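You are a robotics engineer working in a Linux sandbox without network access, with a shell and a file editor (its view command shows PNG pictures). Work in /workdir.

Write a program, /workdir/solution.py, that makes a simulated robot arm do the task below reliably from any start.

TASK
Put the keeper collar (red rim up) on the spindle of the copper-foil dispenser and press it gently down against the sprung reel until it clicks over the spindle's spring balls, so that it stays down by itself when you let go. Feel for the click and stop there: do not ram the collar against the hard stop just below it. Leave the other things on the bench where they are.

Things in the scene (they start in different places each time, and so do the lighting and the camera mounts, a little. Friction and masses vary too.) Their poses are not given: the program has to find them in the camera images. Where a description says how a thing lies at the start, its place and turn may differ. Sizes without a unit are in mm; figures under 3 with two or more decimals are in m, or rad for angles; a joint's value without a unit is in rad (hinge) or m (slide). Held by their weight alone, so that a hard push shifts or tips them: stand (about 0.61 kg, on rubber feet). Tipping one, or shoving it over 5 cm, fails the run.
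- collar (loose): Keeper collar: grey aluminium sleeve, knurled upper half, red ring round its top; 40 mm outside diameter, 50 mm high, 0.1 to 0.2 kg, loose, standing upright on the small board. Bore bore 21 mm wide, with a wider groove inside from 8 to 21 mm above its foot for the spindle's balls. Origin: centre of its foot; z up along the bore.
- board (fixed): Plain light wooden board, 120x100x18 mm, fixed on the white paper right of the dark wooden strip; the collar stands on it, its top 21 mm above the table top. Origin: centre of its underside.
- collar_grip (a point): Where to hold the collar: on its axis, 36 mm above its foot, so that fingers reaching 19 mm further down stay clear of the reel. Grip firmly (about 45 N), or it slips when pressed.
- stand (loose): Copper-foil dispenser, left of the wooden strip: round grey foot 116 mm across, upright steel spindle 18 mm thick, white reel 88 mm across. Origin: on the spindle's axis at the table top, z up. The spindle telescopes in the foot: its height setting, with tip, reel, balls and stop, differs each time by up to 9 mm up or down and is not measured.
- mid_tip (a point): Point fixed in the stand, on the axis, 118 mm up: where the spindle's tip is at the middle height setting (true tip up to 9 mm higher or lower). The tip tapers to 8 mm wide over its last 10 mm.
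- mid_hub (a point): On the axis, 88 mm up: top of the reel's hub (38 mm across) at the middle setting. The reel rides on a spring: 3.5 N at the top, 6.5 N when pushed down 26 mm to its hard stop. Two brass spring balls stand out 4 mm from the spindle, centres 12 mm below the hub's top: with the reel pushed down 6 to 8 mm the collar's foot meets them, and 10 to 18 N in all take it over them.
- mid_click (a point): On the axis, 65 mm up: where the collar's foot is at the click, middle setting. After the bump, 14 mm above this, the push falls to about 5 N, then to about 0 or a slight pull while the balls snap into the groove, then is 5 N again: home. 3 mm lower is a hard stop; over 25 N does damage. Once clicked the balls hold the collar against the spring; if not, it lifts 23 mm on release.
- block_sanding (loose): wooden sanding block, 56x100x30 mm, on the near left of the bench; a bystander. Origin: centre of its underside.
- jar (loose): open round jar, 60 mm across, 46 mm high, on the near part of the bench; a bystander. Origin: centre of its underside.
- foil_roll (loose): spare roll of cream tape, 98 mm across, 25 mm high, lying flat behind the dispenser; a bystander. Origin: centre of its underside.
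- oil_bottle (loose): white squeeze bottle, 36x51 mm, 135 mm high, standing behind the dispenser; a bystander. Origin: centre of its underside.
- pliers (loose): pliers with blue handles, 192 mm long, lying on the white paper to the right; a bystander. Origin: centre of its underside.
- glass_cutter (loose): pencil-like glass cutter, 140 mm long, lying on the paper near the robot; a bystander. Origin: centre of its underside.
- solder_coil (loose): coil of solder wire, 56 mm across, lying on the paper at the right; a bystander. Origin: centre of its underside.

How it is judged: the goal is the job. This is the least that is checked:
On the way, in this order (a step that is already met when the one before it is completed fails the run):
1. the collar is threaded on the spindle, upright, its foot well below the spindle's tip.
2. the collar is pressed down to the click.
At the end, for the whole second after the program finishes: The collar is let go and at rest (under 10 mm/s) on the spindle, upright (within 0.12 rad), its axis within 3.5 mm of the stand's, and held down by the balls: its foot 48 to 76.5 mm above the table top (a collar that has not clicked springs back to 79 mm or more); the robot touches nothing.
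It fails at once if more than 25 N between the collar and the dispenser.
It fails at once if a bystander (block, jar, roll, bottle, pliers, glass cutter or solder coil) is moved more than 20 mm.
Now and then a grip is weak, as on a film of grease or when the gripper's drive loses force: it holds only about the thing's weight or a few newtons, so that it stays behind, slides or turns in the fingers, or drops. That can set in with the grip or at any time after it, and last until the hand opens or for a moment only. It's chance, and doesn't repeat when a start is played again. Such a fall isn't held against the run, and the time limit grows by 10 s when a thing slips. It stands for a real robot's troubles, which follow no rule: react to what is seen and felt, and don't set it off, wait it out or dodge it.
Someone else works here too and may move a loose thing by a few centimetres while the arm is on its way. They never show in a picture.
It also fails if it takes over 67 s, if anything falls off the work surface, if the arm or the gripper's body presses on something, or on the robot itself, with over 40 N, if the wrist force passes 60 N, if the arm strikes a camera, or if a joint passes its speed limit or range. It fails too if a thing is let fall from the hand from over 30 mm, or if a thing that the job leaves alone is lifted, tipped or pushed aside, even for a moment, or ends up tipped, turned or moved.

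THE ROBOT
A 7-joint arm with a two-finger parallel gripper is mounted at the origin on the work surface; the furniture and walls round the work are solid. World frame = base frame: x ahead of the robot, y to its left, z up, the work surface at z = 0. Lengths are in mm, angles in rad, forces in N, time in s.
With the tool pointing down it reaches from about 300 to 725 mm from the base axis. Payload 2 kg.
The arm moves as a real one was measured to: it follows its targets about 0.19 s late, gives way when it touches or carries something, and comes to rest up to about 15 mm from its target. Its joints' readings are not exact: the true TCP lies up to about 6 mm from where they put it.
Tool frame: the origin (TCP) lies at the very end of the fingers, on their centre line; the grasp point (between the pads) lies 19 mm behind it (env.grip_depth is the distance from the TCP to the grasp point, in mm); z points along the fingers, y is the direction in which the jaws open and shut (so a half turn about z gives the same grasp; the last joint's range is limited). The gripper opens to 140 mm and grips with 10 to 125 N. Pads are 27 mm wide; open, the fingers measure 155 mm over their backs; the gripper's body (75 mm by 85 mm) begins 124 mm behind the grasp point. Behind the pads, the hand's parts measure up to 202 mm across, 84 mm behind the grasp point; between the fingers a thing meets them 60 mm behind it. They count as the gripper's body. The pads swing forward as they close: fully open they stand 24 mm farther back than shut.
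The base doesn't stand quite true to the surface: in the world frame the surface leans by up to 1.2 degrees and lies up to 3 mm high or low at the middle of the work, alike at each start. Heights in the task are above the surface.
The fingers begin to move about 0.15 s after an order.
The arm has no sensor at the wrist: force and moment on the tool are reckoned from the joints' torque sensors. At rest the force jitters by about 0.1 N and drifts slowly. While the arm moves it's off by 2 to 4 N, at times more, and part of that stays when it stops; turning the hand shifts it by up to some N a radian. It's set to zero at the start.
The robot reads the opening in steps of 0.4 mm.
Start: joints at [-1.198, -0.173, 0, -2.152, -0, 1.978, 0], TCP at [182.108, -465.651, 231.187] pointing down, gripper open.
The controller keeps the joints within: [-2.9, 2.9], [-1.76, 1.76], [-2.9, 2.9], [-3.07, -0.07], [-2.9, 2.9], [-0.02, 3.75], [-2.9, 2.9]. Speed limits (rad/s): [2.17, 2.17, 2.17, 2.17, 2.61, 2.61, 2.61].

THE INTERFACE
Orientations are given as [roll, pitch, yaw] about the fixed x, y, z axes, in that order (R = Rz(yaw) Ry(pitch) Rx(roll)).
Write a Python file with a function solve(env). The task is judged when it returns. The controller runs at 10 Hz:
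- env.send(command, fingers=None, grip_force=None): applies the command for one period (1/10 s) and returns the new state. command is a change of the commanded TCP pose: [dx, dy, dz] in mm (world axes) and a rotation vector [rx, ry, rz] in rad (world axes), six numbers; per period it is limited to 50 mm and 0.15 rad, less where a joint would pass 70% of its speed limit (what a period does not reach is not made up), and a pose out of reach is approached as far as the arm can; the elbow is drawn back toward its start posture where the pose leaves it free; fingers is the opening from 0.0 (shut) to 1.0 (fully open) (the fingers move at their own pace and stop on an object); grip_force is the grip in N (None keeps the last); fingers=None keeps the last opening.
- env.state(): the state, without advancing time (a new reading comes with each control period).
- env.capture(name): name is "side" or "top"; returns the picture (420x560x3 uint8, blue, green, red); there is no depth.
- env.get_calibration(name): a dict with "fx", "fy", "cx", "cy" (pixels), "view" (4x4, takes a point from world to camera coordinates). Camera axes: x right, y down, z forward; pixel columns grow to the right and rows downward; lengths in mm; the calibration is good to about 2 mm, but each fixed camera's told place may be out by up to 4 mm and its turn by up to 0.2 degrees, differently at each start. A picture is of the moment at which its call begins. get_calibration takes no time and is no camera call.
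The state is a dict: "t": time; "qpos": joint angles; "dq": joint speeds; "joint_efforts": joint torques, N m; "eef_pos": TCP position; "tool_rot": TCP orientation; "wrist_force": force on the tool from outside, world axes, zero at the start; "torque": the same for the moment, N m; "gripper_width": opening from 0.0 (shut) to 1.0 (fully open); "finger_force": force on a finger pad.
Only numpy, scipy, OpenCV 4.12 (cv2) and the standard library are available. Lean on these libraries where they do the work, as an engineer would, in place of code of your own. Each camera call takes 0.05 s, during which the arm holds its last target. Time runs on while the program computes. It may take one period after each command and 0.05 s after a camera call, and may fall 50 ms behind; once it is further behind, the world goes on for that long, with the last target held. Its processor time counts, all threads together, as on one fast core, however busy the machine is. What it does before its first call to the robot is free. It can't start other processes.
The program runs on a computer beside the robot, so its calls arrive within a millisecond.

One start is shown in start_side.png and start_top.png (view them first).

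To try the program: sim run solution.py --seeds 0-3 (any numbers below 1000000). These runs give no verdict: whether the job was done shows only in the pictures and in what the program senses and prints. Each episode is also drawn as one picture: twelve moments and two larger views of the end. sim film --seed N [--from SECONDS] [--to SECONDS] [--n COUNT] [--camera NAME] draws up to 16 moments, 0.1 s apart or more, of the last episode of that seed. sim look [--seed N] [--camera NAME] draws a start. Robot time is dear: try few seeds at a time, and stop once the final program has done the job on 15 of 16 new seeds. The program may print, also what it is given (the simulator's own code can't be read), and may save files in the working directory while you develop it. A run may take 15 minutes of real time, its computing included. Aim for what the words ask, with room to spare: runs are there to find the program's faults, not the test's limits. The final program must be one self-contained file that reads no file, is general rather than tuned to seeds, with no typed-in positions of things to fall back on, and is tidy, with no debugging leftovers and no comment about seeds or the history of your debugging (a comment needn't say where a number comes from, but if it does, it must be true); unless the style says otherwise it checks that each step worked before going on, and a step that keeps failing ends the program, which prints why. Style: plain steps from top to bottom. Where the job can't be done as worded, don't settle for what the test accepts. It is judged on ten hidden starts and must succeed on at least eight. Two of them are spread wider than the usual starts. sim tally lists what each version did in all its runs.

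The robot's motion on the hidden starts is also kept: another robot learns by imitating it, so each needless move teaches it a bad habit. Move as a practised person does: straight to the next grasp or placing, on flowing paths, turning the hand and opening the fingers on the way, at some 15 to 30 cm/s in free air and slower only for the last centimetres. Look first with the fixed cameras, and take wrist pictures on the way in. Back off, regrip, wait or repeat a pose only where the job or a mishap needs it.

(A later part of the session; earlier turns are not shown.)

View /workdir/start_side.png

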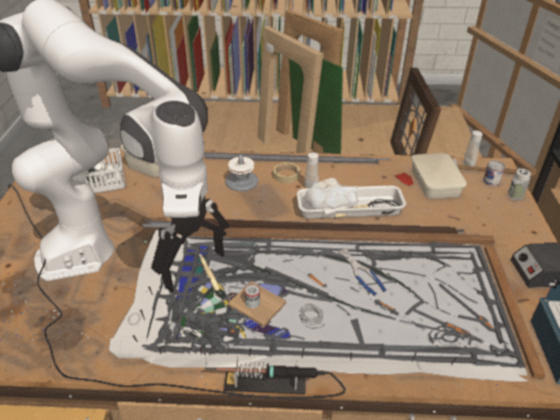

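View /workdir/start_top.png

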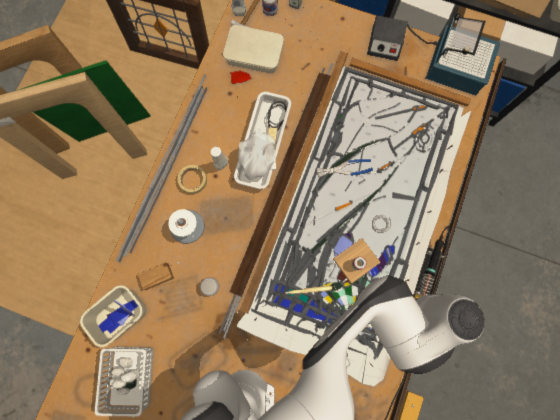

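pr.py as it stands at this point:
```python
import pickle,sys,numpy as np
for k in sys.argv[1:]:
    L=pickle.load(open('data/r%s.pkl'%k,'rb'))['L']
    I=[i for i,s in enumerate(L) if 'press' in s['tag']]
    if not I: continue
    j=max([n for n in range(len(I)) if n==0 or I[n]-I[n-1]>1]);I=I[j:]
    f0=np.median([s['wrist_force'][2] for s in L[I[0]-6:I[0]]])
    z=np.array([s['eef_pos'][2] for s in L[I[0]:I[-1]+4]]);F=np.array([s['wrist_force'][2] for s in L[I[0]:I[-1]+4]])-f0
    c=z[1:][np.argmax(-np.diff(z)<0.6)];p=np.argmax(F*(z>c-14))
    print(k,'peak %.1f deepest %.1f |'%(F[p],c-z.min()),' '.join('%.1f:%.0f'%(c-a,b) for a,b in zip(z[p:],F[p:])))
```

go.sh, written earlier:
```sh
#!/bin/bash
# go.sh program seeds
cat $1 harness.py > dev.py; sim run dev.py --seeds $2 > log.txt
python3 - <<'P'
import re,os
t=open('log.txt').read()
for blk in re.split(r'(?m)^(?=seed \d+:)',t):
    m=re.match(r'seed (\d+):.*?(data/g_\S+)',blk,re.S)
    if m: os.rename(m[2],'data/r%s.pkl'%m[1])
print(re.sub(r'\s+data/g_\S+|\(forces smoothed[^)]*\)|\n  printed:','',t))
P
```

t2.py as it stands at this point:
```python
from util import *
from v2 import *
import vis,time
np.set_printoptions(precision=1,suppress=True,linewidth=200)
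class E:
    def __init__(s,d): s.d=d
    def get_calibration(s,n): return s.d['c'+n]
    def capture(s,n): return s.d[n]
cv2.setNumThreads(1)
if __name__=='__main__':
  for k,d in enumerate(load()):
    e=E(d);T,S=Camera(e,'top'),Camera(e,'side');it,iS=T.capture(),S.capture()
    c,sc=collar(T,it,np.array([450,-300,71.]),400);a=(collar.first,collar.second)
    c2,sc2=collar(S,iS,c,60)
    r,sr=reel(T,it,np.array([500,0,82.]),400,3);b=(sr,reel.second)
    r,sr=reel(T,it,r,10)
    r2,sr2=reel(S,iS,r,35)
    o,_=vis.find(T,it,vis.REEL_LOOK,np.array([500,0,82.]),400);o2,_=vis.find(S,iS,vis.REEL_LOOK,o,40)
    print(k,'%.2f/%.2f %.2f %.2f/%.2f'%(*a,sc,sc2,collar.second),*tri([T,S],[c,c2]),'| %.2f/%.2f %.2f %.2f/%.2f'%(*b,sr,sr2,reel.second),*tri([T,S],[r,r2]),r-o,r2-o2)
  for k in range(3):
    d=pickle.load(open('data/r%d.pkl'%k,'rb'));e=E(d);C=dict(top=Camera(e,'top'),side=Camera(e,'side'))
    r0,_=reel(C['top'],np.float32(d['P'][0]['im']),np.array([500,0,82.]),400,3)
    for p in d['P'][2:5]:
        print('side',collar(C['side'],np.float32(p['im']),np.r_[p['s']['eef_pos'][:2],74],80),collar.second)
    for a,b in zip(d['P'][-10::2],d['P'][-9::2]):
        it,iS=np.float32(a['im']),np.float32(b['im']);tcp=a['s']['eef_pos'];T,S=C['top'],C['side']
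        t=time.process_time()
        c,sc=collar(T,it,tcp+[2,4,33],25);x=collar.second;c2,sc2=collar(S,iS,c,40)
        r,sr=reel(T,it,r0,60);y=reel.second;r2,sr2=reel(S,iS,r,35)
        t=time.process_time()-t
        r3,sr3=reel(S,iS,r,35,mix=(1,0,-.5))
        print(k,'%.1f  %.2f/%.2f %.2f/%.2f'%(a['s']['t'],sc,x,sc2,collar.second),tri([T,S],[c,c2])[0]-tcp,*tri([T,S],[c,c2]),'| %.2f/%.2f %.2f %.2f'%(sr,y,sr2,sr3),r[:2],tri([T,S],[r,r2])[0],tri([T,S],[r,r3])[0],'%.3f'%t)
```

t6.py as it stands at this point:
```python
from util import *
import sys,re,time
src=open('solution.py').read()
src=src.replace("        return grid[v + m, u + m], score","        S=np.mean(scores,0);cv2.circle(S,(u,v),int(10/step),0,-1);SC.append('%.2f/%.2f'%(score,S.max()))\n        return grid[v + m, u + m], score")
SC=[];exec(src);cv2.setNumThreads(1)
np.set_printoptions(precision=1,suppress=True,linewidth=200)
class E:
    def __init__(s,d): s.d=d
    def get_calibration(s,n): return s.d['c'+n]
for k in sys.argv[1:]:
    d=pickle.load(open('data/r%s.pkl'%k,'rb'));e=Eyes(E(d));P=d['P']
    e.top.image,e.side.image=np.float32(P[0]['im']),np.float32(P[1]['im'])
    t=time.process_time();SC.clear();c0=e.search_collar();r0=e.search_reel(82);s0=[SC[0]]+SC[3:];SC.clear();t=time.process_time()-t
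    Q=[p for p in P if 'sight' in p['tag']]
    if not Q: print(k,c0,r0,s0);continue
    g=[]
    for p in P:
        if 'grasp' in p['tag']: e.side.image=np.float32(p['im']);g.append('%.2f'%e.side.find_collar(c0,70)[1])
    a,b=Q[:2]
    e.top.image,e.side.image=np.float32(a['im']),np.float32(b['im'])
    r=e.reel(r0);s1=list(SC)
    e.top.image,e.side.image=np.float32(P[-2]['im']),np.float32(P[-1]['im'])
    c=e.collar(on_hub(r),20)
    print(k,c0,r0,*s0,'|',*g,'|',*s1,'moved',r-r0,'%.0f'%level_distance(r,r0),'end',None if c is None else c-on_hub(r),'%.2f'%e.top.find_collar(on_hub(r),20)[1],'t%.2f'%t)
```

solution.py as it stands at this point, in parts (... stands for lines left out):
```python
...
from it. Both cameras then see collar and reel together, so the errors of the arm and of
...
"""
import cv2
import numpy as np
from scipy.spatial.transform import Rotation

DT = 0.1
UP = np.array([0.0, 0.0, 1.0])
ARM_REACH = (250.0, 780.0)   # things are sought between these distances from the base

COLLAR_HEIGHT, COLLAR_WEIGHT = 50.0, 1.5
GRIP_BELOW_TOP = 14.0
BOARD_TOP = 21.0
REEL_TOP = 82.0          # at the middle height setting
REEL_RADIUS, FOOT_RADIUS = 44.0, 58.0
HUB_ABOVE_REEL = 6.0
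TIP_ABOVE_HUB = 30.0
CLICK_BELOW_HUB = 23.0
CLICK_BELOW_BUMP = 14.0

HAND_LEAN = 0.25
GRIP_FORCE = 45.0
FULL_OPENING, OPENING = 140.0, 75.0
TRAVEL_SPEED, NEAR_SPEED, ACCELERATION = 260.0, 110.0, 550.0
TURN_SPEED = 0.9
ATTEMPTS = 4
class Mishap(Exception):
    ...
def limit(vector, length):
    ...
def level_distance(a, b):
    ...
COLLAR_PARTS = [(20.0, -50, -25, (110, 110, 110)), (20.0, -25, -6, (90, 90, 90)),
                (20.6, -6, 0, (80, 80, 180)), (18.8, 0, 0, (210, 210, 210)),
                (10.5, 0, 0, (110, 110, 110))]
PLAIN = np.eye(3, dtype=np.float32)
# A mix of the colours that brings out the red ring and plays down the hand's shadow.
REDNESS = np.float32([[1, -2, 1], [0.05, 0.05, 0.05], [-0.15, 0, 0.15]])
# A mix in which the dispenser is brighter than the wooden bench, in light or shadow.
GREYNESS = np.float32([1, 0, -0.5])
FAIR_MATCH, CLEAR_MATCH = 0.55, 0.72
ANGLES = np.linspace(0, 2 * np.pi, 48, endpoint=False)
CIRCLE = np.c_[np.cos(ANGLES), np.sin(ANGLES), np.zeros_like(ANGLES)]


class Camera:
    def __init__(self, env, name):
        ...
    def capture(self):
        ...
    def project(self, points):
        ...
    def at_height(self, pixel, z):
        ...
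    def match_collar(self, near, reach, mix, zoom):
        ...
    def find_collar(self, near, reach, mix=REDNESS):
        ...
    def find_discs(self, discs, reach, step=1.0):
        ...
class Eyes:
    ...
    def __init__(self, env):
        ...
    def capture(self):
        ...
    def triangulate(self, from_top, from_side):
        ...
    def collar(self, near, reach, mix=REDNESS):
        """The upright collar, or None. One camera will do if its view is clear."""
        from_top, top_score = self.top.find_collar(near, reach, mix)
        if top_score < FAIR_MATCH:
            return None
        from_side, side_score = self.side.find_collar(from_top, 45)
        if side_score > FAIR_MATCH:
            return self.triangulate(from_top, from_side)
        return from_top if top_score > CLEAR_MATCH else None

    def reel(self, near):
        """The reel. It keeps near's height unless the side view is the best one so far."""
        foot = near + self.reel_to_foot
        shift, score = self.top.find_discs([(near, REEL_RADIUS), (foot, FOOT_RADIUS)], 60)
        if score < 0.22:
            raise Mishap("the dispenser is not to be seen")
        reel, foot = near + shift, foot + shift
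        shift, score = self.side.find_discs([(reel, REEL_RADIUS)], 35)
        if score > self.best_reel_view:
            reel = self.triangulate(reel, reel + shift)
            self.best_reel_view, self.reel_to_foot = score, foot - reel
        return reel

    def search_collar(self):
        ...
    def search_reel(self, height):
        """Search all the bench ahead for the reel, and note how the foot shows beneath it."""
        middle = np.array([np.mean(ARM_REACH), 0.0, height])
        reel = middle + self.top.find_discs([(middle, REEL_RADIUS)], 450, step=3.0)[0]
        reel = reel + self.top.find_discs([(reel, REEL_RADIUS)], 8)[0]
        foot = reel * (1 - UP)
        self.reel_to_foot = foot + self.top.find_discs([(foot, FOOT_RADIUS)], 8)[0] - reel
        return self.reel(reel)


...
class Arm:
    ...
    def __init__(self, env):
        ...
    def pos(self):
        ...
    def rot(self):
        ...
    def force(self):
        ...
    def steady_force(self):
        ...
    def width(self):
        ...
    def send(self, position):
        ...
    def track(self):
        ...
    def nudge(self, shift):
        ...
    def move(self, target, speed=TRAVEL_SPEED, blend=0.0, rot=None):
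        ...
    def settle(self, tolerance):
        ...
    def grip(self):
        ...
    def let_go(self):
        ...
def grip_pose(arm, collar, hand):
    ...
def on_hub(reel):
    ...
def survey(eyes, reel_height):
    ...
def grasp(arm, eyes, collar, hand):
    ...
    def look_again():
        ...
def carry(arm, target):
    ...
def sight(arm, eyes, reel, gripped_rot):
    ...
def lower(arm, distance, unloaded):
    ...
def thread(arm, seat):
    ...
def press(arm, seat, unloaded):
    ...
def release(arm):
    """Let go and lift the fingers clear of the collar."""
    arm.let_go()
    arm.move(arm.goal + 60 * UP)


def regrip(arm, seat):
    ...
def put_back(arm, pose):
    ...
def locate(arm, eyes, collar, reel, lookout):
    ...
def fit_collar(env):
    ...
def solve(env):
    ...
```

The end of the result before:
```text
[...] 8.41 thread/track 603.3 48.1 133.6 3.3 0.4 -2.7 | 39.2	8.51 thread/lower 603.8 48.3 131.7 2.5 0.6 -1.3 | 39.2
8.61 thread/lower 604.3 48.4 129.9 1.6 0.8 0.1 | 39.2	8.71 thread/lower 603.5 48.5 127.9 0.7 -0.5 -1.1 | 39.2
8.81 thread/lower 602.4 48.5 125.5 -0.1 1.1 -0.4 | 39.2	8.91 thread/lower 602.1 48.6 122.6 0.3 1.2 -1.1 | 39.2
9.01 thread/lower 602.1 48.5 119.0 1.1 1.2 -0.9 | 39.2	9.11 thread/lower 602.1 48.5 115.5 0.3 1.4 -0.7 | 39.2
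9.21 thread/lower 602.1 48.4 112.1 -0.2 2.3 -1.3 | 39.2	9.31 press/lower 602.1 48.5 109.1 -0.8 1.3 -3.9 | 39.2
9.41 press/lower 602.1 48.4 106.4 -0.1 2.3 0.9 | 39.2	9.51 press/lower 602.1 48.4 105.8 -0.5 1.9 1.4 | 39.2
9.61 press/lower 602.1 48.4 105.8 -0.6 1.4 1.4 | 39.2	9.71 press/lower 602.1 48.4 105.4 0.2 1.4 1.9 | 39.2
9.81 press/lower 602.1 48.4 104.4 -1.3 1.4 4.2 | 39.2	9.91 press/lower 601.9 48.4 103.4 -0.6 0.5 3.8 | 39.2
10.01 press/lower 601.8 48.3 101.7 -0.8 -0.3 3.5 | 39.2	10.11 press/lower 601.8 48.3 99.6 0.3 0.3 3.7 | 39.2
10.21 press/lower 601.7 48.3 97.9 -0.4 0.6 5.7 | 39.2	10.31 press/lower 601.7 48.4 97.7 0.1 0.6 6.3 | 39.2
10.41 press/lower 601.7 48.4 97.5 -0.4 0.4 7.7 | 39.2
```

```bash
cd /workdir; python3 - <<'E'
s=open('solution.py').read()
def rep(a,b):
    global s
    assert s.count(a)==1,a
    s=s.replace(a,b)
rep("FAIR_MATCH, CLEAR_MATCH = 0.55, 0.72","POOR_MATCH, FAIR_MATCH, CLEAR_MATCH = 0.42, 0.55, 0.72")
rep("        if top_score < FAIR_MATCH:","        if top_score < POOR_MATCH:")
rep("BOARD_TOP = 21.0\n","BOARD_TOP, FOOT_TOP = 21.0, 8.0\n")
rep("""        reel, foot = near + shift, foot + shift
""","""        if np.linalg.norm(shift) < 4.5:   # not moved: the earlier, unhindered view is better
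            shift = np.zeros(3)
        reel, foot = near + shift, foot + shift
""")
rep("""        middle = np.array([np.mean(ARM_REACH), 0.0, height])
        reel = middle + self.top.find_discs([(middle, REEL_RADIUS)], 450, step=3.0)[0]
        reel = reel + self.top.find_discs([(reel, REEL_RADIUS)], 8)[0]
        foot = reel * (1 - UP)
        self.reel_to_foot = foot + self.top.find_discs([(foot, FOOT_RADIUS)], 8)[0] - reel
""","""        middle = np.array([np.mean(ARM_REACH), 0.0, 0.0])
        discs = [(middle + height * UP, REEL_RADIUS), (middle + FOOT_TOP * UP, FOOT_RADIUS)]
        shift, _ = self.top.find_discs(discs, 450, step=3.0)
        reel, foot = (centre + shift + self.top.find_discs([(centre + shift, radius)], 10)[0]
                      for centre, radius in discs)
        self.reel_to_foot = foot - reel
""")
rep("""    arm.move(arm.goal + 60 * UP)
""","""    arm.move(arm.goal + 60 * UP)
    arm.settle(15.0)
""")
open('solution.py','w').write(s)
import pickle,numpy as np
for k in [2,3,9,10,11,14,101,106,107,110,115]:
    L=pickle.load(open('data/r%d.pkl'%k,'rb'))['L'];q=np.array([s['qpos'] for s in L]);p=np.array([s['eef_pos'] for s in L])
    g=next(i for i,s in enumerate(L) if s['finger_force']>20)
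    print(k,'r pick %.0f q4 %.2f | r place %.0f q4 %.2f'%(np.hypot(*p[g,:2]),q[:g+12,3].max(),np.hypot(*p[-1,:2]),q[g+20:,3].max()),q.min(0).round(2),q.max(0).round(2))
E
sed -i 's/int(10\/step)/int((40 if step>1 else 10)\/step)/' t6.py; python3 t6.py 0 2 3 5 7 8 9 11 12 13 14 15 $(seq 100 115) | sed 's/|[^|]*|/|/'
```

```text
2 r pick 604 q4 -2.01 | r place 671 q4 -1.31 [-1.2  -0.17 -0.06 -2.22 -0.4   1.7  -0.  ] [ 0.25  0.66  0.28 -1.31  0.    2.4   2.35]
3 r pick 454 q4 -2.15 | r place 440 q4 -2.28 [-1.2  -0.34  0.   -2.58 -0.39  1.98 -0.  ] [ 0.23 -0.01  0.56 -2.15  0.    2.52  2.41]
9 r pick 705 q4 -1.49 | r place 518 q4 -1.92 [-1.2  -0.17  0.   -2.19 -0.39  1.88 -0.  ] [ 0.37  0.64  0.27 -1.49  0.    2.21  2.53]
10 r pick 636 q4 -1.80 | r place 487 q4 -1.66 [-1.2  -0.36 -0.34 -2.35 -0.39  1.75  0.  ] [-0.1   0.43  0.28 -1.66  0.    2.26  2.19]
11 r pick 665 q4 -1.73 | r place 501 q4 -2.06 [-1.2  -0.17  0.   -2.2  -0.38  1.9  -0.  ] [ 0.39  0.5   0.35 -1.73  0.    2.24  2.54]
14 r pick 621 q4 -1.95 | r place 646 q4 -1.51 [-1.2  -0.17 -0.05 -2.2  -0.38  1.78 -0.  ] [ 0.14  0.54  0.22 -1.51  0.    2.36  2.27]
101 r pick 709 q4 -1.45 | r place 613 q4 -1.64 [-1.2  -0.17 -0.04 -2.17 -0.37  1.82  0.  ] [ 0.22  0.65  0.24 -1.45  0.    2.2   2.36]
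106 r pick 589 q4 -2.01 | r place 657 q4 -1.36 [-1.2  -0.17 -0.05 -2.27 -0.42  1.7   0.  ] [ 0.23  0.58  0.3  -1.36  0.    2.35  2.34]
107 r pick 537 q4 -2.15 | r place 579 q4 -1.85 [-1.2  -0.17 -0.02 -2.37 -0.44  1.91  0.  ] [ 0.09  0.34  0.38 -1.85  0.    2.41  2.25]
110 r pick 703 q4 -1.45 | r place 604 q4 -1.71 [-1.2  -0.17 -0.04 -2.19 -0.39  1.86  0.  ] [ 0.18  0.65  0.28 -1.45  0.    2.19  2.33]
115 r pick 680 q4 -1.64 | r place 524 q4 -1.98 [-1.2  -0.17  0.   -2.18 -0.38  1.88 -0.  ] [ 0.33  0.54  0.28 -1.64  0.    2.22  2.5 ]
0 [ 416.4 -275.9   73.2] [538.7  33.   88.8] 0.61/0.31 0.70/0.29 0.69/0.43 | 0.40/0.20 0.47/0.28 moved [0. 0. 0.] 0 end [  0.6   0.4 -23.7] 0.78 t0.28
2 [ 404.4 -444.4   80. ] [645.7  82.4  90.3] 0.60/0.31 0.68/0.32 0.68/0.43 | 0.53/0.28 0.65/0.43 moved [16. -9.  0.] 18 end [ -0.8  -0.2 -21.2] 0.69 t0.22
3 [ 354.1 -276.4   73.3] [438.6  67.9  76.9] 0.66/0.31 0.77/0.31 0.36/0.27 | 0.44/0.20 0.42/0.26 moved [-13.1  20.8   1. ] 25 end [  1.5   1.3 -23.9] 0.77 t0.21
5 [ 503.6 -450.    77.7] [576.8  33.2  87. ] 0.66/0.39 0.74/0.32 0.73/0.40 | 0.57/0.29 0.68/0.37 moved [0. 0. 0.] 0 end [  1.    0.6 -24.3] 0.80 t0.22
7 [ 462.5 -400.5   76.2] [506.9 164.4  76.5] 0.65/0.32 0.73/0.27 0.70/0.41 | 0.56/0.26 0.51/0.33 moved [0. 0. 0.] 0 end [ -0.4   0.5 -21.9] 0.81 t0.23
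8 [ 440.3 -393.6   70.1] [524.5 120.7  69.5] 0.68/0.38 0.76/0.30 0.67/0.41 | 0.47/0.19 0.34/0.23 moved [ 8. 12.  0.] 14 end [  2.1   2.1 -23.1] 0.80 t0.23
9 [ 587.2 -393.8   77.8] [515.4 150.8  74.7] 0.66/0.36 0.74/0.30 0.66/0.40 | 0.59/0.27 0.63/0.38 moved [-19. -11.   0.] 22 end [  0.    0.7 -23.2] 0.72 t0.22
11 [ 520.7 -402.6   82.4] [464. 162.  82.] 0.58/0.28 0.65/0.30 0.30/0.24 | 0.54/0.27 0.59/0.40 moved [-1.6 -2.6 10.3] 3 end [ -1.3  -0.3 -23. ] 0.66 t0.23
12 [ 402.6 -256.7   71.7] [617.9  54.3  74.6] 0.64/0.34 0.74/0.31 0.71/0.42 | 0.58/0.29 0.66/0.36 moved [0. 0. 0.] 0 end [  0.9   0.1 -23.5] 0.80 t0.21
13 [ 469.4 -416.5   75.2] [558.3  11.   75.5] 0.61/0.30 0.73/0.29 0.73/0.41 | 0.62/0.27 0.69/0.40 moved [-18. -28.   0.] 33 end [  0.8   0.9 -22.6] 0.82 t0.23
14 [ 431.4 -439.    70.3] [635.2   1.1  81.2] 0.60/0.34 0.66/0.29 0.66/0.41 | 0.56/0.28 0.63/0.41 moved [0. 0. 0.] 0 end [  0.8   1.2 -24.8] 0.78 t0.23
15 [ 545.9 -448.8   72.7] [550.4  31.3  80.3] 0.65/0.37 0.71/0.31 0.71/0.40 | 0.54/0.32 0.65/0.41 moved [0. 0. 0.] 0 end [  0.4   0.7 -22.9] 0.80 t0.23
100 [ 440.1 -341.1   76.3] [541.6 110.6  84. ] 0.63/0.31 0.69/0.31 0.64/0.48 | 0.48/0.25 0.53/0.38 moved [0. 0. 0.] 0 end [ -0.4   0.9 -24.1] 0.60 t0.23
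101 [ 567.7 -417.8   74.4] [599.2  52.1  81.1] 0.64/0.35 0.72/0.30 0.69/0.38 | 0.53/0.26 0.60/0.41 moved [0. 0. 0.] 0 end [  1.6   1.4 -23.1] 0.76 t0.23
102 [ 521.4 -361.2   64.1] [596.9   4.1  73.7] 0.61/0.31 0.68/0.33 0.70/0.41 | 0.44/0.23 0.55/0.32 moved [-26.   7.   0.] 27 end [  0.6   1.7 -22.8] 0.60 t0.22
103 [ 395.1 -485.    75.2] [586.1 -24.5  85.8] ['0.65/0.37', '0.74/0.32', '0.71/0.42']
104 [ 449.4 -399.2   74.3] [582.3 100.4  84.8] 0.60/0.33 0.69/0.28 0.66/0.40 | 0.53/0.26 0.59/0.36 moved [0. 0. 0.] 0 end [  0.4  -0.1 -22.5] 0.85 t0.24
105 [ 512.1 -425.6   64.1] [600.7  57.4  66.8] 0.66/0.38 0.74/0.27 0.68/0.44 | 0.36/0.21 0.35/0.21 moved [22. 18.  0.] 28 end None 0.30 t0.22
106 [ 446.7 -374.9   75.5] [650.4  66.3  90.6] 0.53/0.27 0.62/0.26 0.59/0.41 | 0.50/0.31 0.59/0.39 moved [0. 0. 0.] 0 end [  0.6   0.5 -24.1] 0.77 t0.23
107 [ 413.6 -335.7   76.4] [570.  -25.5  77.7] 0.64/0.32 0.75/0.30 0.72/0.39 | 0.49/0.30 0.64/0.34 moved [0. 0. 0.] 0 end [  2.1   2.1 -24.5] 0.78 t0.22
108 [ 488.1 -403.5   82.5] [560.7  45.3  92.1] 0.62/0.32 0.70/0.31 0.71/0.41 | 0.46/0.22 0.51/0.26 moved [-16. -22.   0.] 27 end [  1.6   0.5 -23.3] 0.68 t0.22
109 [ 413.6 -341.1   83.7] [511.7 103.5  93.9] 0.64/0.33 0.71/0.33 0.69/0.39 | 0.48/0.19 0.45/0.33 moved [0. 0. 0.] 0 end [  0.9   0.3 -22.9] 0.74 t0.23
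110 [ 586.9 -373.9   71.9] [587.6  21.6  71.5] 0.58/0.27 0.68/0.27 0.72/0.42 | 0.53/0.27 0.71/0.39 moved [0. 0. 0.] 0 end [  1.7   1.3 -23.8] 0.79 t0.23
111 [ 449.2 -448.6   81.3] [535.7  86.7  83.4] 0.53/0.27 0.61/0.26 0.54/0.31 | 0.54/0.29 0.60/0.34 moved [ 0.1  0.1 -0.3] 0 end [  1.3   0.4 -23.5] 0.74 t0.23
112 [ 450.5 -328.1   67.8] [557.6  90.6  84. ] 0.56/0.31 0.64/0.30 0.65/0.39 | 0.49/0.32 0.57/0.38 moved [0. 0. 0.] 0 end [ -0.2  -0.1 -23. ] 0.74 t0.23
113 [ 443.9 -373.4   73.7] [610.7  35.4  79.2] 0.66/0.36 0.75/0.31 0.71/0.41 | 0.51/0.24 0.57/0.34 moved [0. 0. 0.] 0 end [ -0.9   0.4 -22.7] 0.65 t0.22
114 [ 407.  -282.7   81. ] [487.6  68.4  90.4] 0.67/0.36 0.76/0.27 0.73/0.40 | 0.48/0.22 0.59/0.32 moved [0. 0. 0.] 0 end [  0.9   1.4 -23.7] 0.77 t0.22
115 [ 525.  -420.2   76. ] [502.9 123.8  82.8] 0.63/0.37 0.72/0.28 0.68/0.41 | 0.48/0.24 0.47/0.30 moved [0. 0. 0.] 0 end [  1.1   2.3 -23.2] 0.66 t0.21
```

```bash
cd /workdir; sed -i 's/ARM_REACH = (250.0, 780.0)/ARM_REACH = (230.0, 800.0)/' solution.py; ./go.sh solution.py 103,105,109 | grep -v drawn; python3 pr.py 103 105 109; cat solution.py; awk 'length>100' solution.py
```

```text
seed 103: ran (14.74 s, 0.24 s of it while the program computed)
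  peaks : {'wrist_N': 13.63, 'joint_speed': 0.57}; upsets: ['stand was moved 18 mm at 5.5 s']
    The collar has clicked home and stays down.
seed 105: ran (14.42 s, 0.23 s of it while the program computed)
  peaks : {'wrist_N': 14.87, 'joint_speed': 0.6}; upsets: ['stand was moved 29 mm at 5.8 s']
    The collar has clicked home and stays down.
seed 109: ran (14.52 s, 0.23 s of it while the program computed)
  peaks : {'wrist_N': 15.73, 'joint_speed': 0.65}
    The collar has clicked home and stays down.
3 run

103 peak 13.6 deepest 24.7 | 9.9:14 10.8:12 13.8:9 17.2:6 17.7:5 17.7:5 17.9:7 18.6:7 19.8:5 21.9:2 24.7:5 24.3:1 24.3:1
105 peak 15.9 deepest 23.8 | 9.4:16 9.9:15 12.0:12 17.9:8 22.5:0 23.8:3 23.8:2 23.8:1 23.8:1
109 peak 16.2 deepest 24.7 | 9.2:16 9.6:15 11.5:12 16.8:9 20.3:4 20.7:2 20.8:4 21.3:4 24.0:6 24.7:7 24.6:1 24.5:2
"""Put the keeper collar on the dispenser's spindle and press it down to the click.

The hand holds the collar with its jaws square to the side camera and leans a little away
from it. Both cameras then see collar and reel together, so the errors of the arm and of
the calibration drop out of the alignment. The press itself is done by feel.

Units are mm, rad, N and s. A collar's position is the centre of its top face, a reel's
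position the centre of its upper flange.
"""
import cv2
import numpy as np
from scipy.spatial.transform import Rotation

DT = 0.1
UP = np.array([0.0, 0.0, 1.0])
ARM_REACH = (230.0, 800.0)   # things are sought between these distances from the base

COLLAR_HEIGHT, COLLAR_WEIGHT = 50.0, 1.5
GRIP_BELOW_TOP = 14.0
BOARD_TOP, FOOT_TOP = 21.0, 8.0
REEL_TOP = 82.0          # at the middle height setting
REEL_RADIUS, FOOT_RADIUS = 44.0, 58.0
HUB_ABOVE_REEL = 6.0
TIP_ABOVE_HUB = 30.0
CLICK_BELOW_HUB = 23.0
CLICK_BELOW_BUMP = 14.0

HAND_LEAN = 0.25
GRIP_FORCE = 45.0
FULL_OPENING, OPENING = 140.0, 75.0
TRAVEL_SPEED, NEAR_SPEED, ACCELERATION = 260.0, 110.0, 550.0
TURN_SPEED = 0.9
ATTEMPTS = 4


class Mishap(Exception):
    """A step did not work."""


def limit(vector, length):
    norm = np.linalg.norm(vector)
    return vector if norm <= length else vector * length / norm


def level_distance(a, b):
    return np.linalg.norm((a - b)[:2])


# ---------------------------------------------------------------- seeing

# The collar as cylinders in painting order: radius, from, to along the axis, BGR colour.
COLLAR_PARTS = [(20.0, -50, -25, (110, 110, 110)), (20.0, -25, -6, (90, 90, 90)),
                (20.6, -6, 0, (80, 80, 180)), (18.8, 0, 0, (210, 210, 210)),
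                (10.5, 0, 0, (110, 110, 110))]
PLAIN = np.eye(3, dtype=np.float32)
# A mix of the colours that brings out the red ring and plays down the hand's shadow.
REDNESS = np.float32([[1, -2, 1], [0.05, 0.05, 0.05], [-0.15, 0, 0.15]])
# A mix in which the dispenser is brighter than the wooden bench, in light or shadow.
GREYNESS = np.float32([1, 0, -0.5])
POOR_MATCH, FAIR_MATCH, CLEAR_MATCH = 0.42, 0.55, 0.72
ANGLES = np.linspace(0, 2 * np.pi, 48, endpoint=False)
CIRCLE = np.c_[np.cos(ANGLES), np.sin(ANGLES), np.zeros_like(ANGLES)]


class Camera:
    def __init__(self, env, name):
        calibration = env.get_calibration(name)
        view = np.asarray(calibration["view"], float)
        self.env, self.name = env, name
        self.rot, self.shift = view[:3, :3], view[:3, 3]
        self.origin = -self.rot.T @ self.shift
        self.focal = np.array([calibration["fx"], calibration["fy"]])
        self.centre = np.array([calibration["cx"], calibration["cy"]])
        self.image = None

    def capture(self):
        self.image = self.env.capture(self.name).astype(np.float32)

    def project(self, points):
        local = points @ self.rot.T + self.shift
        return local[..., :2] / local[..., 2:] * self.focal + self.centre

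    def at_height(self, pixel, z):
        ray = np.append((pixel - self.centre) / self.focal, 1.0) @ self.rot
        return self.origin + ray * (z - self.origin[2]) / ray[2]

    def match_collar(self, near, reach, mix, zoom):
        """Slide a drawing of the collar over the picture: (position at near's height, score)."""
        fine = 8
        outlines = [self.project(near + np.vstack([r * CIRCLE + a * UP, r * CIRCLE + b * UP]))
                    for r, a, b, _ in COLLAR_PARTS]
        corner = np.floor(np.vstack(outlines).min(0)).astype(int) - 1
        size = np.ceil(np.vstack(outlines).max(0)).astype(int) + 2 - corner
        drawing = np.full((size[1] * fine, size[0] * fine, 4), (100, 115, 130, 0), np.uint8)
        for outline, (*_, colour) in zip(outlines, COLLAR_PARTS):
            points = np.round(((outline - corner + 0.5) * fine - 0.5) * 16).astype(np.int32)
            cv2.fillConvexPoly(drawing, cv2.convexHull(points), (*colour, 255), shift=4)
        drawing = cv2.GaussianBlur(np.float32(drawing), (0, 0), 0.6 * fine)
        drawing = cv2.resize(drawing, tuple(size * zoom), interpolation=cv2.INTER_AREA)

        margin = int(np.ceil(reach * self.focal[0] / np.linalg.norm(near - self.origin)))
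        low, high = np.maximum(corner - margin, 0), corner + size + margin
        if np.any(np.minimum(high, self.image.shape[1::-1]) - low < size):
            return near, 0.0
        window = cv2.transform(self.image[low[1]:high[1], low[0]:high[0]], mix)
        window = cv2.resize(window, None, fx=zoom, fy=zoom, interpolation=cv2.INTER_CUBIC)
        scores = cv2.matchTemplate(window, drawing[..., :3] @ mix.T, cv2.TM_CCOEFF_NORMED,
                                   mask=np.uint8(drawing[..., 3] > 128))
        _, score, _, best = cv2.minMaxLoc(np.nan_to_num(scores, posinf=0, neginf=0))
        pixel = self.project(near) + low + np.array(best) / zoom - corner
        return self.at_height(pixel, near[2]), score

    def find_collar(self, near, reach, mix=REDNESS):
        """The upright collar, taken to be at near's height: (position, score)."""
        rough, _ = self.match_collar(near, reach, mix, zoom=2)
        return self.match_collar(rough, 5, mix, zoom=6)

    def find_discs(self, discs, reach, step=1.0):
        """The level shift that best puts the discs (centre, radius) on pale rims, and its score."""
        n, m = int((reach + FOOT_RADIUS + 6) / step), int((FOOT_RADIUS + 6) / step)
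        ticks = np.arange(-n, n + 1) * step
        x, y = np.meshgrid(ticks, ticks)
        grid = np.dstack([x, y, np.zeros_like(x)])
        spokes = grid[n - m:n + m + 1, n - m:n + m + 1, :2]
        spoke_length = np.linalg.norm(spokes, axis=2, keepdims=True)
        grey, scores = self.image @ GREYNESS, []
        for centre, radius in discs:
            plan = cv2.remap(grey, np.float32(self.project(centre + grid)), None, cv2.INTER_CUBIC)
            plan = cv2.GaussianBlur(plan, (0, 0), 1.0)
            slope = np.dstack([cv2.Sobel(plan, -1, 1, 0), cv2.Sobel(plan, -1, 0, 1)]) / (8 * step)
            slope /= np.linalg.norm(slope, axis=2, keepdims=True) + 3
            on_rim = np.exp(-((spoke_length - radius) / step) ** 2)
            rim = np.float32(-spokes / radius * on_rim / on_rim.sum())
            scores.append(cv2.matchTemplate(slope, rim, cv2.TM_CCORR))
        _, score, _, (u, v) = cv2.minMaxLoc(np.mean(scores, axis=0))
        return grid[v + m, u + m], score


class Eyes:
    """Both cameras. The top one gives a line of sight, the side one the height along it."""

    def __init__(self, env):
        self.top, self.side = Camera(env, "top"), Camera(env, "side")
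        self.reel_to_foot = None
        self.best_reel_view = 0.3

    def capture(self):
        self.top.capture()
        self.side.capture()

    def triangulate(self, from_top, from_side):
        rays = np.c_[from_top - self.top.origin, self.side.origin - from_side]
        along = np.linalg.lstsq(rays, self.side.origin - self.top.origin, rcond=None)[0]
        return self.top.origin + along[0] * rays[:, 0]

    def collar(self, near, reach, mix=REDNESS):
        """The upright collar, or None. One camera will do if its view is clear."""
        from_top, top_score = self.top.find_collar(near, reach, mix)
        if top_score < POOR_MATCH:
            return None
        from_side, side_score = self.side.find_collar(from_top, 45)
        if side_score > FAIR_MATCH:
            return self.triangulate(from_top, from_side)
        return from_top if top_score > CLEAR_MATCH else None

    def reel(self, near):
        """The reel. It keeps near's height unless the side view is the best one so far."""
        foot = near + self.reel_to_foot
        shift, score = self.top.find_discs([(near, REEL_RADIUS), (foot, FOOT_RADIUS)], 60)
        if score < 0.22:
            raise Mishap("the dispenser is not to be seen")
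        if np.linalg.norm(shift) < 4.5:   # not moved: the earlier, unhindered view is better
            shift = np.zeros(3)
        reel, foot = near + shift, foot + shift
        shift, score = self.side.find_discs([(reel, REEL_RADIUS)], 35)
        if score > self.best_reel_view:
            reel = self.triangulate(reel, reel + shift)
            self.best_reel_view, self.reel_to_foot = score, foot - reel
        return reel

    def search_collar(self):
        """Search all the bench ahead, tile by tile because the perspective changes over it."""
        near, far = ARM_REACH
        tiles = [np.array([x, y, BOARD_TOP + COLLAR_HEIGHT])
                 for x in np.arange(far - 100, 100, -200) for y in np.arange(100 - far, far, 200)
                 if np.hypot(x, y) < far + 100]
        finds = [self.top.match_collar(tile, 115, PLAIN, zoom=1) for tile in tiles]
        for place, _ in sorted(finds, key=lambda find: -find[1])[:5]:
            collar = self.collar(place, 10, PLAIN) if near < np.hypot(*place[:2]) < far else None
            if collar is not None:
                return collar
        raise Mishap("no upright collar is to be seen on the bench")

    def search_reel(self, height):
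        """Search all the bench ahead for the reel, and note how the foot shows beneath it."""
        middle = np.array([np.mean(ARM_REACH), 0.0, 0.0])
        discs = [(middle + height * UP, REEL_RADIUS), (middle + FOOT_TOP * UP, FOOT_RADIUS)]
        shift, _ = self.top.find_discs(discs, 450, step=3.0)
        reel, foot = (centre + shift + self.top.find_discs([(centre + shift, radius)], 10)[0]
                      for centre, radius in discs)
        self.reel_to_foot = foot - reel
        return self.reel(reel)


# ---------------------------------------------------------------- moving

class Arm:
    """Leads a goal along smooth paths and trims the command so that the hand keeps to it."""

    def __init__(self, env):
        self.env, self.state = env, env.state()
        self.goal = self.sent = self.pos
        self.goal_rot = self.sent_rot = self.rot
        self.velocity, self.trim, self.moved = np.zeros(3), np.zeros(3), np.zeros(3)
        self.past_goals, self.past_forces = [self.goal] * 4, [self.force] * 6
        self.opening, self.holding = FULL_OPENING, False

    @property
    def pos(self):
        return np.array(self.state["eef_pos"])

    @property
    def rot(self):
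        return Rotation.from_euler("xyz", self.state["tool_rot"])

    @property
    def force(self):
        return np.array(self.state["wrist_force"])

    @property
    def steady_force(self):
        return np.median(self.past_forces, axis=0)

    @property
    def width(self):
        return self.state["gripper_width"] * FULL_OPENING

    def send(self, position):
        turn = (self.goal_rot * self.sent_rot.inv()).as_rotvec()
        before = self.pos
        self.state = self.env.send(np.r_[position - self.sent, turn],
                                   self.opening / FULL_OPENING, GRIP_FORCE)
        self.sent, self.sent_rot = position, self.goal_rot
        self.moved = self.pos - before
        self.past_forces = self.past_forces[1:] + [self.force]
        if self.holding and self.width < 30:
            self.holding = False
            raise Mishap("the collar slipped out of the fingers")

    def track(self):
        """One period in free air. The hand is due where the goal was two periods ago."""
        self.past_goals = self.past_goals[1:] + [self.goal]
        self.send(self.goal + self.trim)
        error = np.mean(self.past_goals[:3], axis=0) - self.pos
        gain = 0.25 if np.linalg.norm(self.velocity) < 150 else 0.08
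        self.trim = limit(self.trim + gain * np.clip(error, -6, 6), 18)
        if np.linalg.norm(self.force) > max(18, np.linalg.norm(self.past_forces[-2]) + 1):
            self.velocity, self.goal = np.zeros(3), self.pos
            raise Mishap("the hand ran into something")

    def nudge(self, shift):
        """One period in contact: the command is shifted and the arm is left to give way."""
        self.send(self.sent + shift)
        self.goal, self.past_goals = self.pos, [self.pos] * 4
        self.trim = np.append((self.sent - self.pos)[:2], 0.0)
        self.velocity = np.zeros(3)

    def move(self, target, speed=TRAVEL_SPEED, blend=0.0, rot=None):
        """Head for target; with a blend, return that far short of it without stopping."""
        start_rot = self.goal_rot
        turn = np.zeros(3) if rot is None else (rot * start_rot.inv()).as_rotvec()
        turn_periods = np.ceil(1.5 * np.linalg.norm(turn) / (TURN_SPEED * DT))
        period = 0
        while period < turn_periods or np.linalg.norm(target - self.goal) > max(blend, 0.3):
            period += 1
            gap = target - self.goal
            braking_speed = np.sqrt(1.3 * ACCELERATION * np.linalg.norm(gap) + 20 ** 2) - 20
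            wanted = limit(gap / DT, min(speed, braking_speed))
            self.velocity = self.velocity + limit(wanted - self.velocity, ACCELERATION * DT)
            self.goal = self.goal + self.velocity * DT
            if period <= turn_periods:
                u = period / turn_periods
                self.goal_rot = Rotation.from_rotvec(turn * u * u * (3 - 2 * u)) * start_rot
            self.track()
        if not blend:
            self.velocity = np.zeros(3)

    def settle(self, tolerance):
        """Let the hand catch up with its goal and slow down."""
        for _ in range(8):
            if np.abs(self.pos - self.goal).max() < tolerance and np.linalg.norm(self.moved) < 3:
                return
            self.track()

    def grip(self):
        self.opening = 0.0
        for _ in range(12):
            before = self.width
            self.nudge(np.zeros(3))
            if self.width < 60 and abs(self.width - before) < 1:
                break
        if not 35 < self.width < 45:
            raise Mishap("the fingers did not close on the collar")
        self.holding = True

    def let_go(self):
        """Take the load off and open the fingers."""
        self.opening, self.holding = OPENING, False
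        self.nudge((self.pos - self.sent) * UP)
        for _ in range(8):
            if self.width > 60:
                return
            self.nudge(np.zeros(3))


# ---------------------------------------------------------------- the steps

def grip_pose(arm, collar, hand):
    """Where the TCP belongs for holding the collar."""
    return collar - GRIP_BELOW_TOP * UP + hand.apply(arm.env.grip_depth * UP)


def on_hub(reel):
    """Where the collar is when it rests on the reel, not yet pressed."""
    return reel + (HUB_ABOVE_REEL + COLLAR_HEIGHT) * UP


def survey(eyes, reel_height):
    """Look over the whole bench: (collar, reel)."""
    eyes.capture()
    return eyes.search_collar(), eyes.search_reel(reel_height)


def grasp(arm, eyes, collar, hand):
    """Come down on the collar, following it if it is moved, and grip it. Returns its place."""
    seen, score = eyes.side.find_collar(collar, 20)
    discord = seen - collar if score > FAIR_MATCH else np.zeros(3)   # between the two cameras

    def look_again():
        eyes.side.capture()
        seen, score = eyes.side.find_collar(collar, 70)
        if score < FAIR_MATCH:
            raise Mishap("the collar is no longer where it was")
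        return seen - discord

    arm.opening = OPENING
    for _ in range(ATTEMPTS):
        arm.move(grip_pose(arm, collar + discord / 2, hand) + 55 * UP, blend=12, rot=hand)
        aimed_at, collar = collar, look_again()
        if level_distance(collar, aimed_at) > 8:
            continue
        arm.move(grip_pose(arm, collar + discord / 2, hand), NEAR_SPEED)
        arm.settle(3.0)
        aimed_at, collar = collar, look_again()
        if level_distance(collar, aimed_at) < 6:
            arm.grip()
            return collar
        arm.move(arm.goal + 55 * UP, blend=10)
    raise Mishap("the collar keeps moving")


def carry(arm, target):
    """Lift the collar and swing it over to the target; a short way gets a tight corner."""
    rise = max(target[2] - arm.goal[2], 20)
    corner = min(0.6 * rise, 0.2 * level_distance(target, arm.goal))
    arm.move(arm.goal + rise * UP, blend=corner)
    arm.move(target)
    arm.settle(15.0)


def sight(arm, eyes, reel, gripped_rot):
    """See collar and reel together: (reel, seat). With the TCP at seat the collar is on the hub."""
    eyes.capture()
    reel = eyes.reel(reel)
    collar = eyes.collar(arm.pos - grip_pose(arm, np.zeros(3), arm.rot), 25)
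    if collar is None:
        raise Mishap("the collar is not to be seen upright in the fingers")
    axis = (arm.rot * gripped_rot.inv()).apply(UP)
    foot = collar - COLLAR_HEIGHT * axis
    return reel, arm.pos + reel + HUB_ABOVE_REEL * UP - foot


def lower(arm, distance, unloaded):
    """One period downward, yielding to side loads. Returns the push on the collar."""
    side_load = (arm.force - unloaded) * (1 - UP)
    arm.nudge(0.25 * (side_load - limit(side_load, 2.0)) - distance * UP)
    return (arm.force - unloaded)[2]


def thread(arm, seat):
    """Lower the collar over the spindle's tip to just above the hub. False if it is held up."""
    tip = seat[2] + TIP_ABOVE_HUB
    for _ in range(40):
        clearance = arm.goal[2] - tip
        if clearance < -7:
            break
        in_line = clearance < 1 or level_distance(arm.pos, seat) < 3
        sink = 2.5 + 0.08 * clearance if in_line else 0.14 * (clearance - 2)
        arm.goal = arm.goal + limit(0.5 * (seat - arm.goal) * (1 - UP), 7) - sink * UP
        arm.track()
    else:
        return False
    unloaded = arm.steady_force
    while arm.pos[2] > seat[2] + 8:
        if lower(arm, 3.0, unloaded) > 6.5:
            return False
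    return True


def press(arm, seat, unloaded):
    """Push the collar over the balls, then ease it down until they snap into its groove."""
    peak, bump, give = 0.0, arm.pos[2], 10.0
    while True:
        push = lower(arm, 2.2 if peak < 9 else 1.5, unloaded)
        z, sank = arm.pos[2], -arm.moved[2]
        if peak > 7.5 and push < peak - 0.3 and sank > 0.55 and z < seat[2] - 4:
            break
        if push > peak:
            peak, bump = push, z
        if push < 6:
            give = z - arm.sent[2]
        if push > 21:
            raise Mishap("the collar will not go over the balls")
        if z < seat[2] - 19:
            raise Mishap("no bump was felt: the collar slides in the fingers")

    # The arm is wound up like a spring. Unwind it to the reel's load, and brake it whenever
    # it runs ahead, or it would leap on to the hard stop.
    command, brake = bump - 7 - give, min(5 * (sank - 0.8), 10)
    while True:
        push = lower(arm, arm.sent[2] - command - brake, unloaded)
        snapping = push < 4 and -arm.moved[2] > max(sank, 1.6)   # the load goes, the hand drops
        to_go, sank = arm.pos[2] - (bump - CLICK_BELOW_BUMP), -arm.moved[2]
        if to_go < (2.2 if snapping else 0.5):
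            return
        if push > 11 and sank < 0.4:
            raise Mishap("the collar stopped short of the click")
        command, brake = command - 0.7, np.clip(7 * (sank - 0.55), 0, 6)


def release(arm):
    """Let go and lift the fingers clear of the collar."""
    arm.let_go()
    arm.move(arm.goal + 60 * UP)
    arm.settle(15.0)


def regrip(arm, seat):
    """Take hold of the collar where it rests on the hub. Returns the force at no load."""
    arm.move(np.append(seat[:2], arm.goal[2]), NEAR_SPEED, blend=8)
    arm.move(seat, NEAR_SPEED)
    arm.settle(2.0)
    unloaded = arm.steady_force - COLLAR_WEIGHT * UP
    arm.grip()
    return unloaded


def put_back(arm, pose):
    """Stand the collar down again where it was gripped, feeling for the ground."""
    carry(arm, np.append(pose[:2], arm.goal[2] + 25))
    arm.move(pose + 35 * UP, NEAR_SPEED, blend=3)
    unloaded = arm.steady_force
    while arm.pos[2] > pose[2] - 20 and lower(arm, 3.0, unloaded) < 5:
        pass


def locate(arm, eyes, collar, reel, lookout):
    """After letting go: (collar, reel). The arm leaves only if it is in the cameras' way."""
    eyes.capture()
    seen = eyes.collar(on_hub(reel), 20)
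    if seen is not None and level_distance(seen, reel) < 12:
        return seen, reel
    seen, score = eyes.side.find_collar(collar, 30)
    if score > CLEAR_MATCH and level_distance(seen, collar) < 15 < level_distance(seen, reel):
        return seen, reel
    arm.move(np.append(arm.goal[:2], lookout[2]), blend=70)
    arm.move(lookout)
    return survey(eyes, reel[2])


def fit_collar(env):
    eyes = Eyes(env)
    collar, reel = survey(eyes, REEL_TOP)
    # The height that is seen and the one that follows from the board are about equally good.
    height = (collar[2] + BOARD_TOP + COLLAR_HEIGHT) / 2
    collar = eyes.top.at_height(eyes.top.project(collar), height)
    arm = Arm(env)
    lookout = arm.pos
    to_camera = eyes.side.origin - (collar + reel) / 2
    hand = Rotation.from_euler("xyz", [np.pi, -HAND_LEAN, np.arctan2(to_camera[1], to_camera[0])])
    seat = grip_pose(arm, on_hub(reel), hand)

    for _ in range(ATTEMPTS):
        try:
            if level_distance(collar, reel) < 12:
                unloaded = regrip(arm, seat)
            else:
                if level_distance(collar, reel) < 180:   # dropped by the dispenser: keep high
                    arm.move(np.append(collar[:2], lookout[2]), blend=40)
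                collar = grasp(arm, eyes, collar, hand)
                gripped_pos, gripped_rot = arm.pos, arm.rot
                for _ in range(2):
                    carry(arm, grip_pose(arm, on_hub(reel), hand) + (TIP_ABOVE_HUB + 35) * UP)
                    reel, seat = sight(arm, eyes, reel, gripped_rot)
                    if thread(arm, seat):
                        break
                else:
                    raise Mishap("the collar will not go on to the spindle")
                seat, unloaded = np.append(arm.pos[:2], seat[2]), arm.steady_force
            press(arm, seat, unloaded)
        except Mishap as mishap:
            print(f"Mishap: {mishap}.")
            threaded = level_distance(arm.pos, seat) < 12 and arm.pos[2] < seat[2] + 12
            if arm.holding and not threaded:
                put_back(arm, gripped_pos)
        release(arm)
        collar, reel = locate(arm, eyes, collar, reel, lookout)
        if level_distance(collar, reel) < 12 and collar[2] < on_hub(reel)[2] - 0.6 * CLICK_BELOW_HUB:
            return
    raise Mishap(f"the collar is not clicked home after {ATTEMPTS} attempts")


def solve(env):
    try:
        fit_collar(env)
        print("The collar has clicked home and stays down.")
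    except Mishap as mishap:
        print(f"Giving up: {mishap}.")
        if level_distance(collar, reel) < 12 and collar[2] < on_hub(reel)[2] - 0.6 * CLICK_BELOW_HUB:
```

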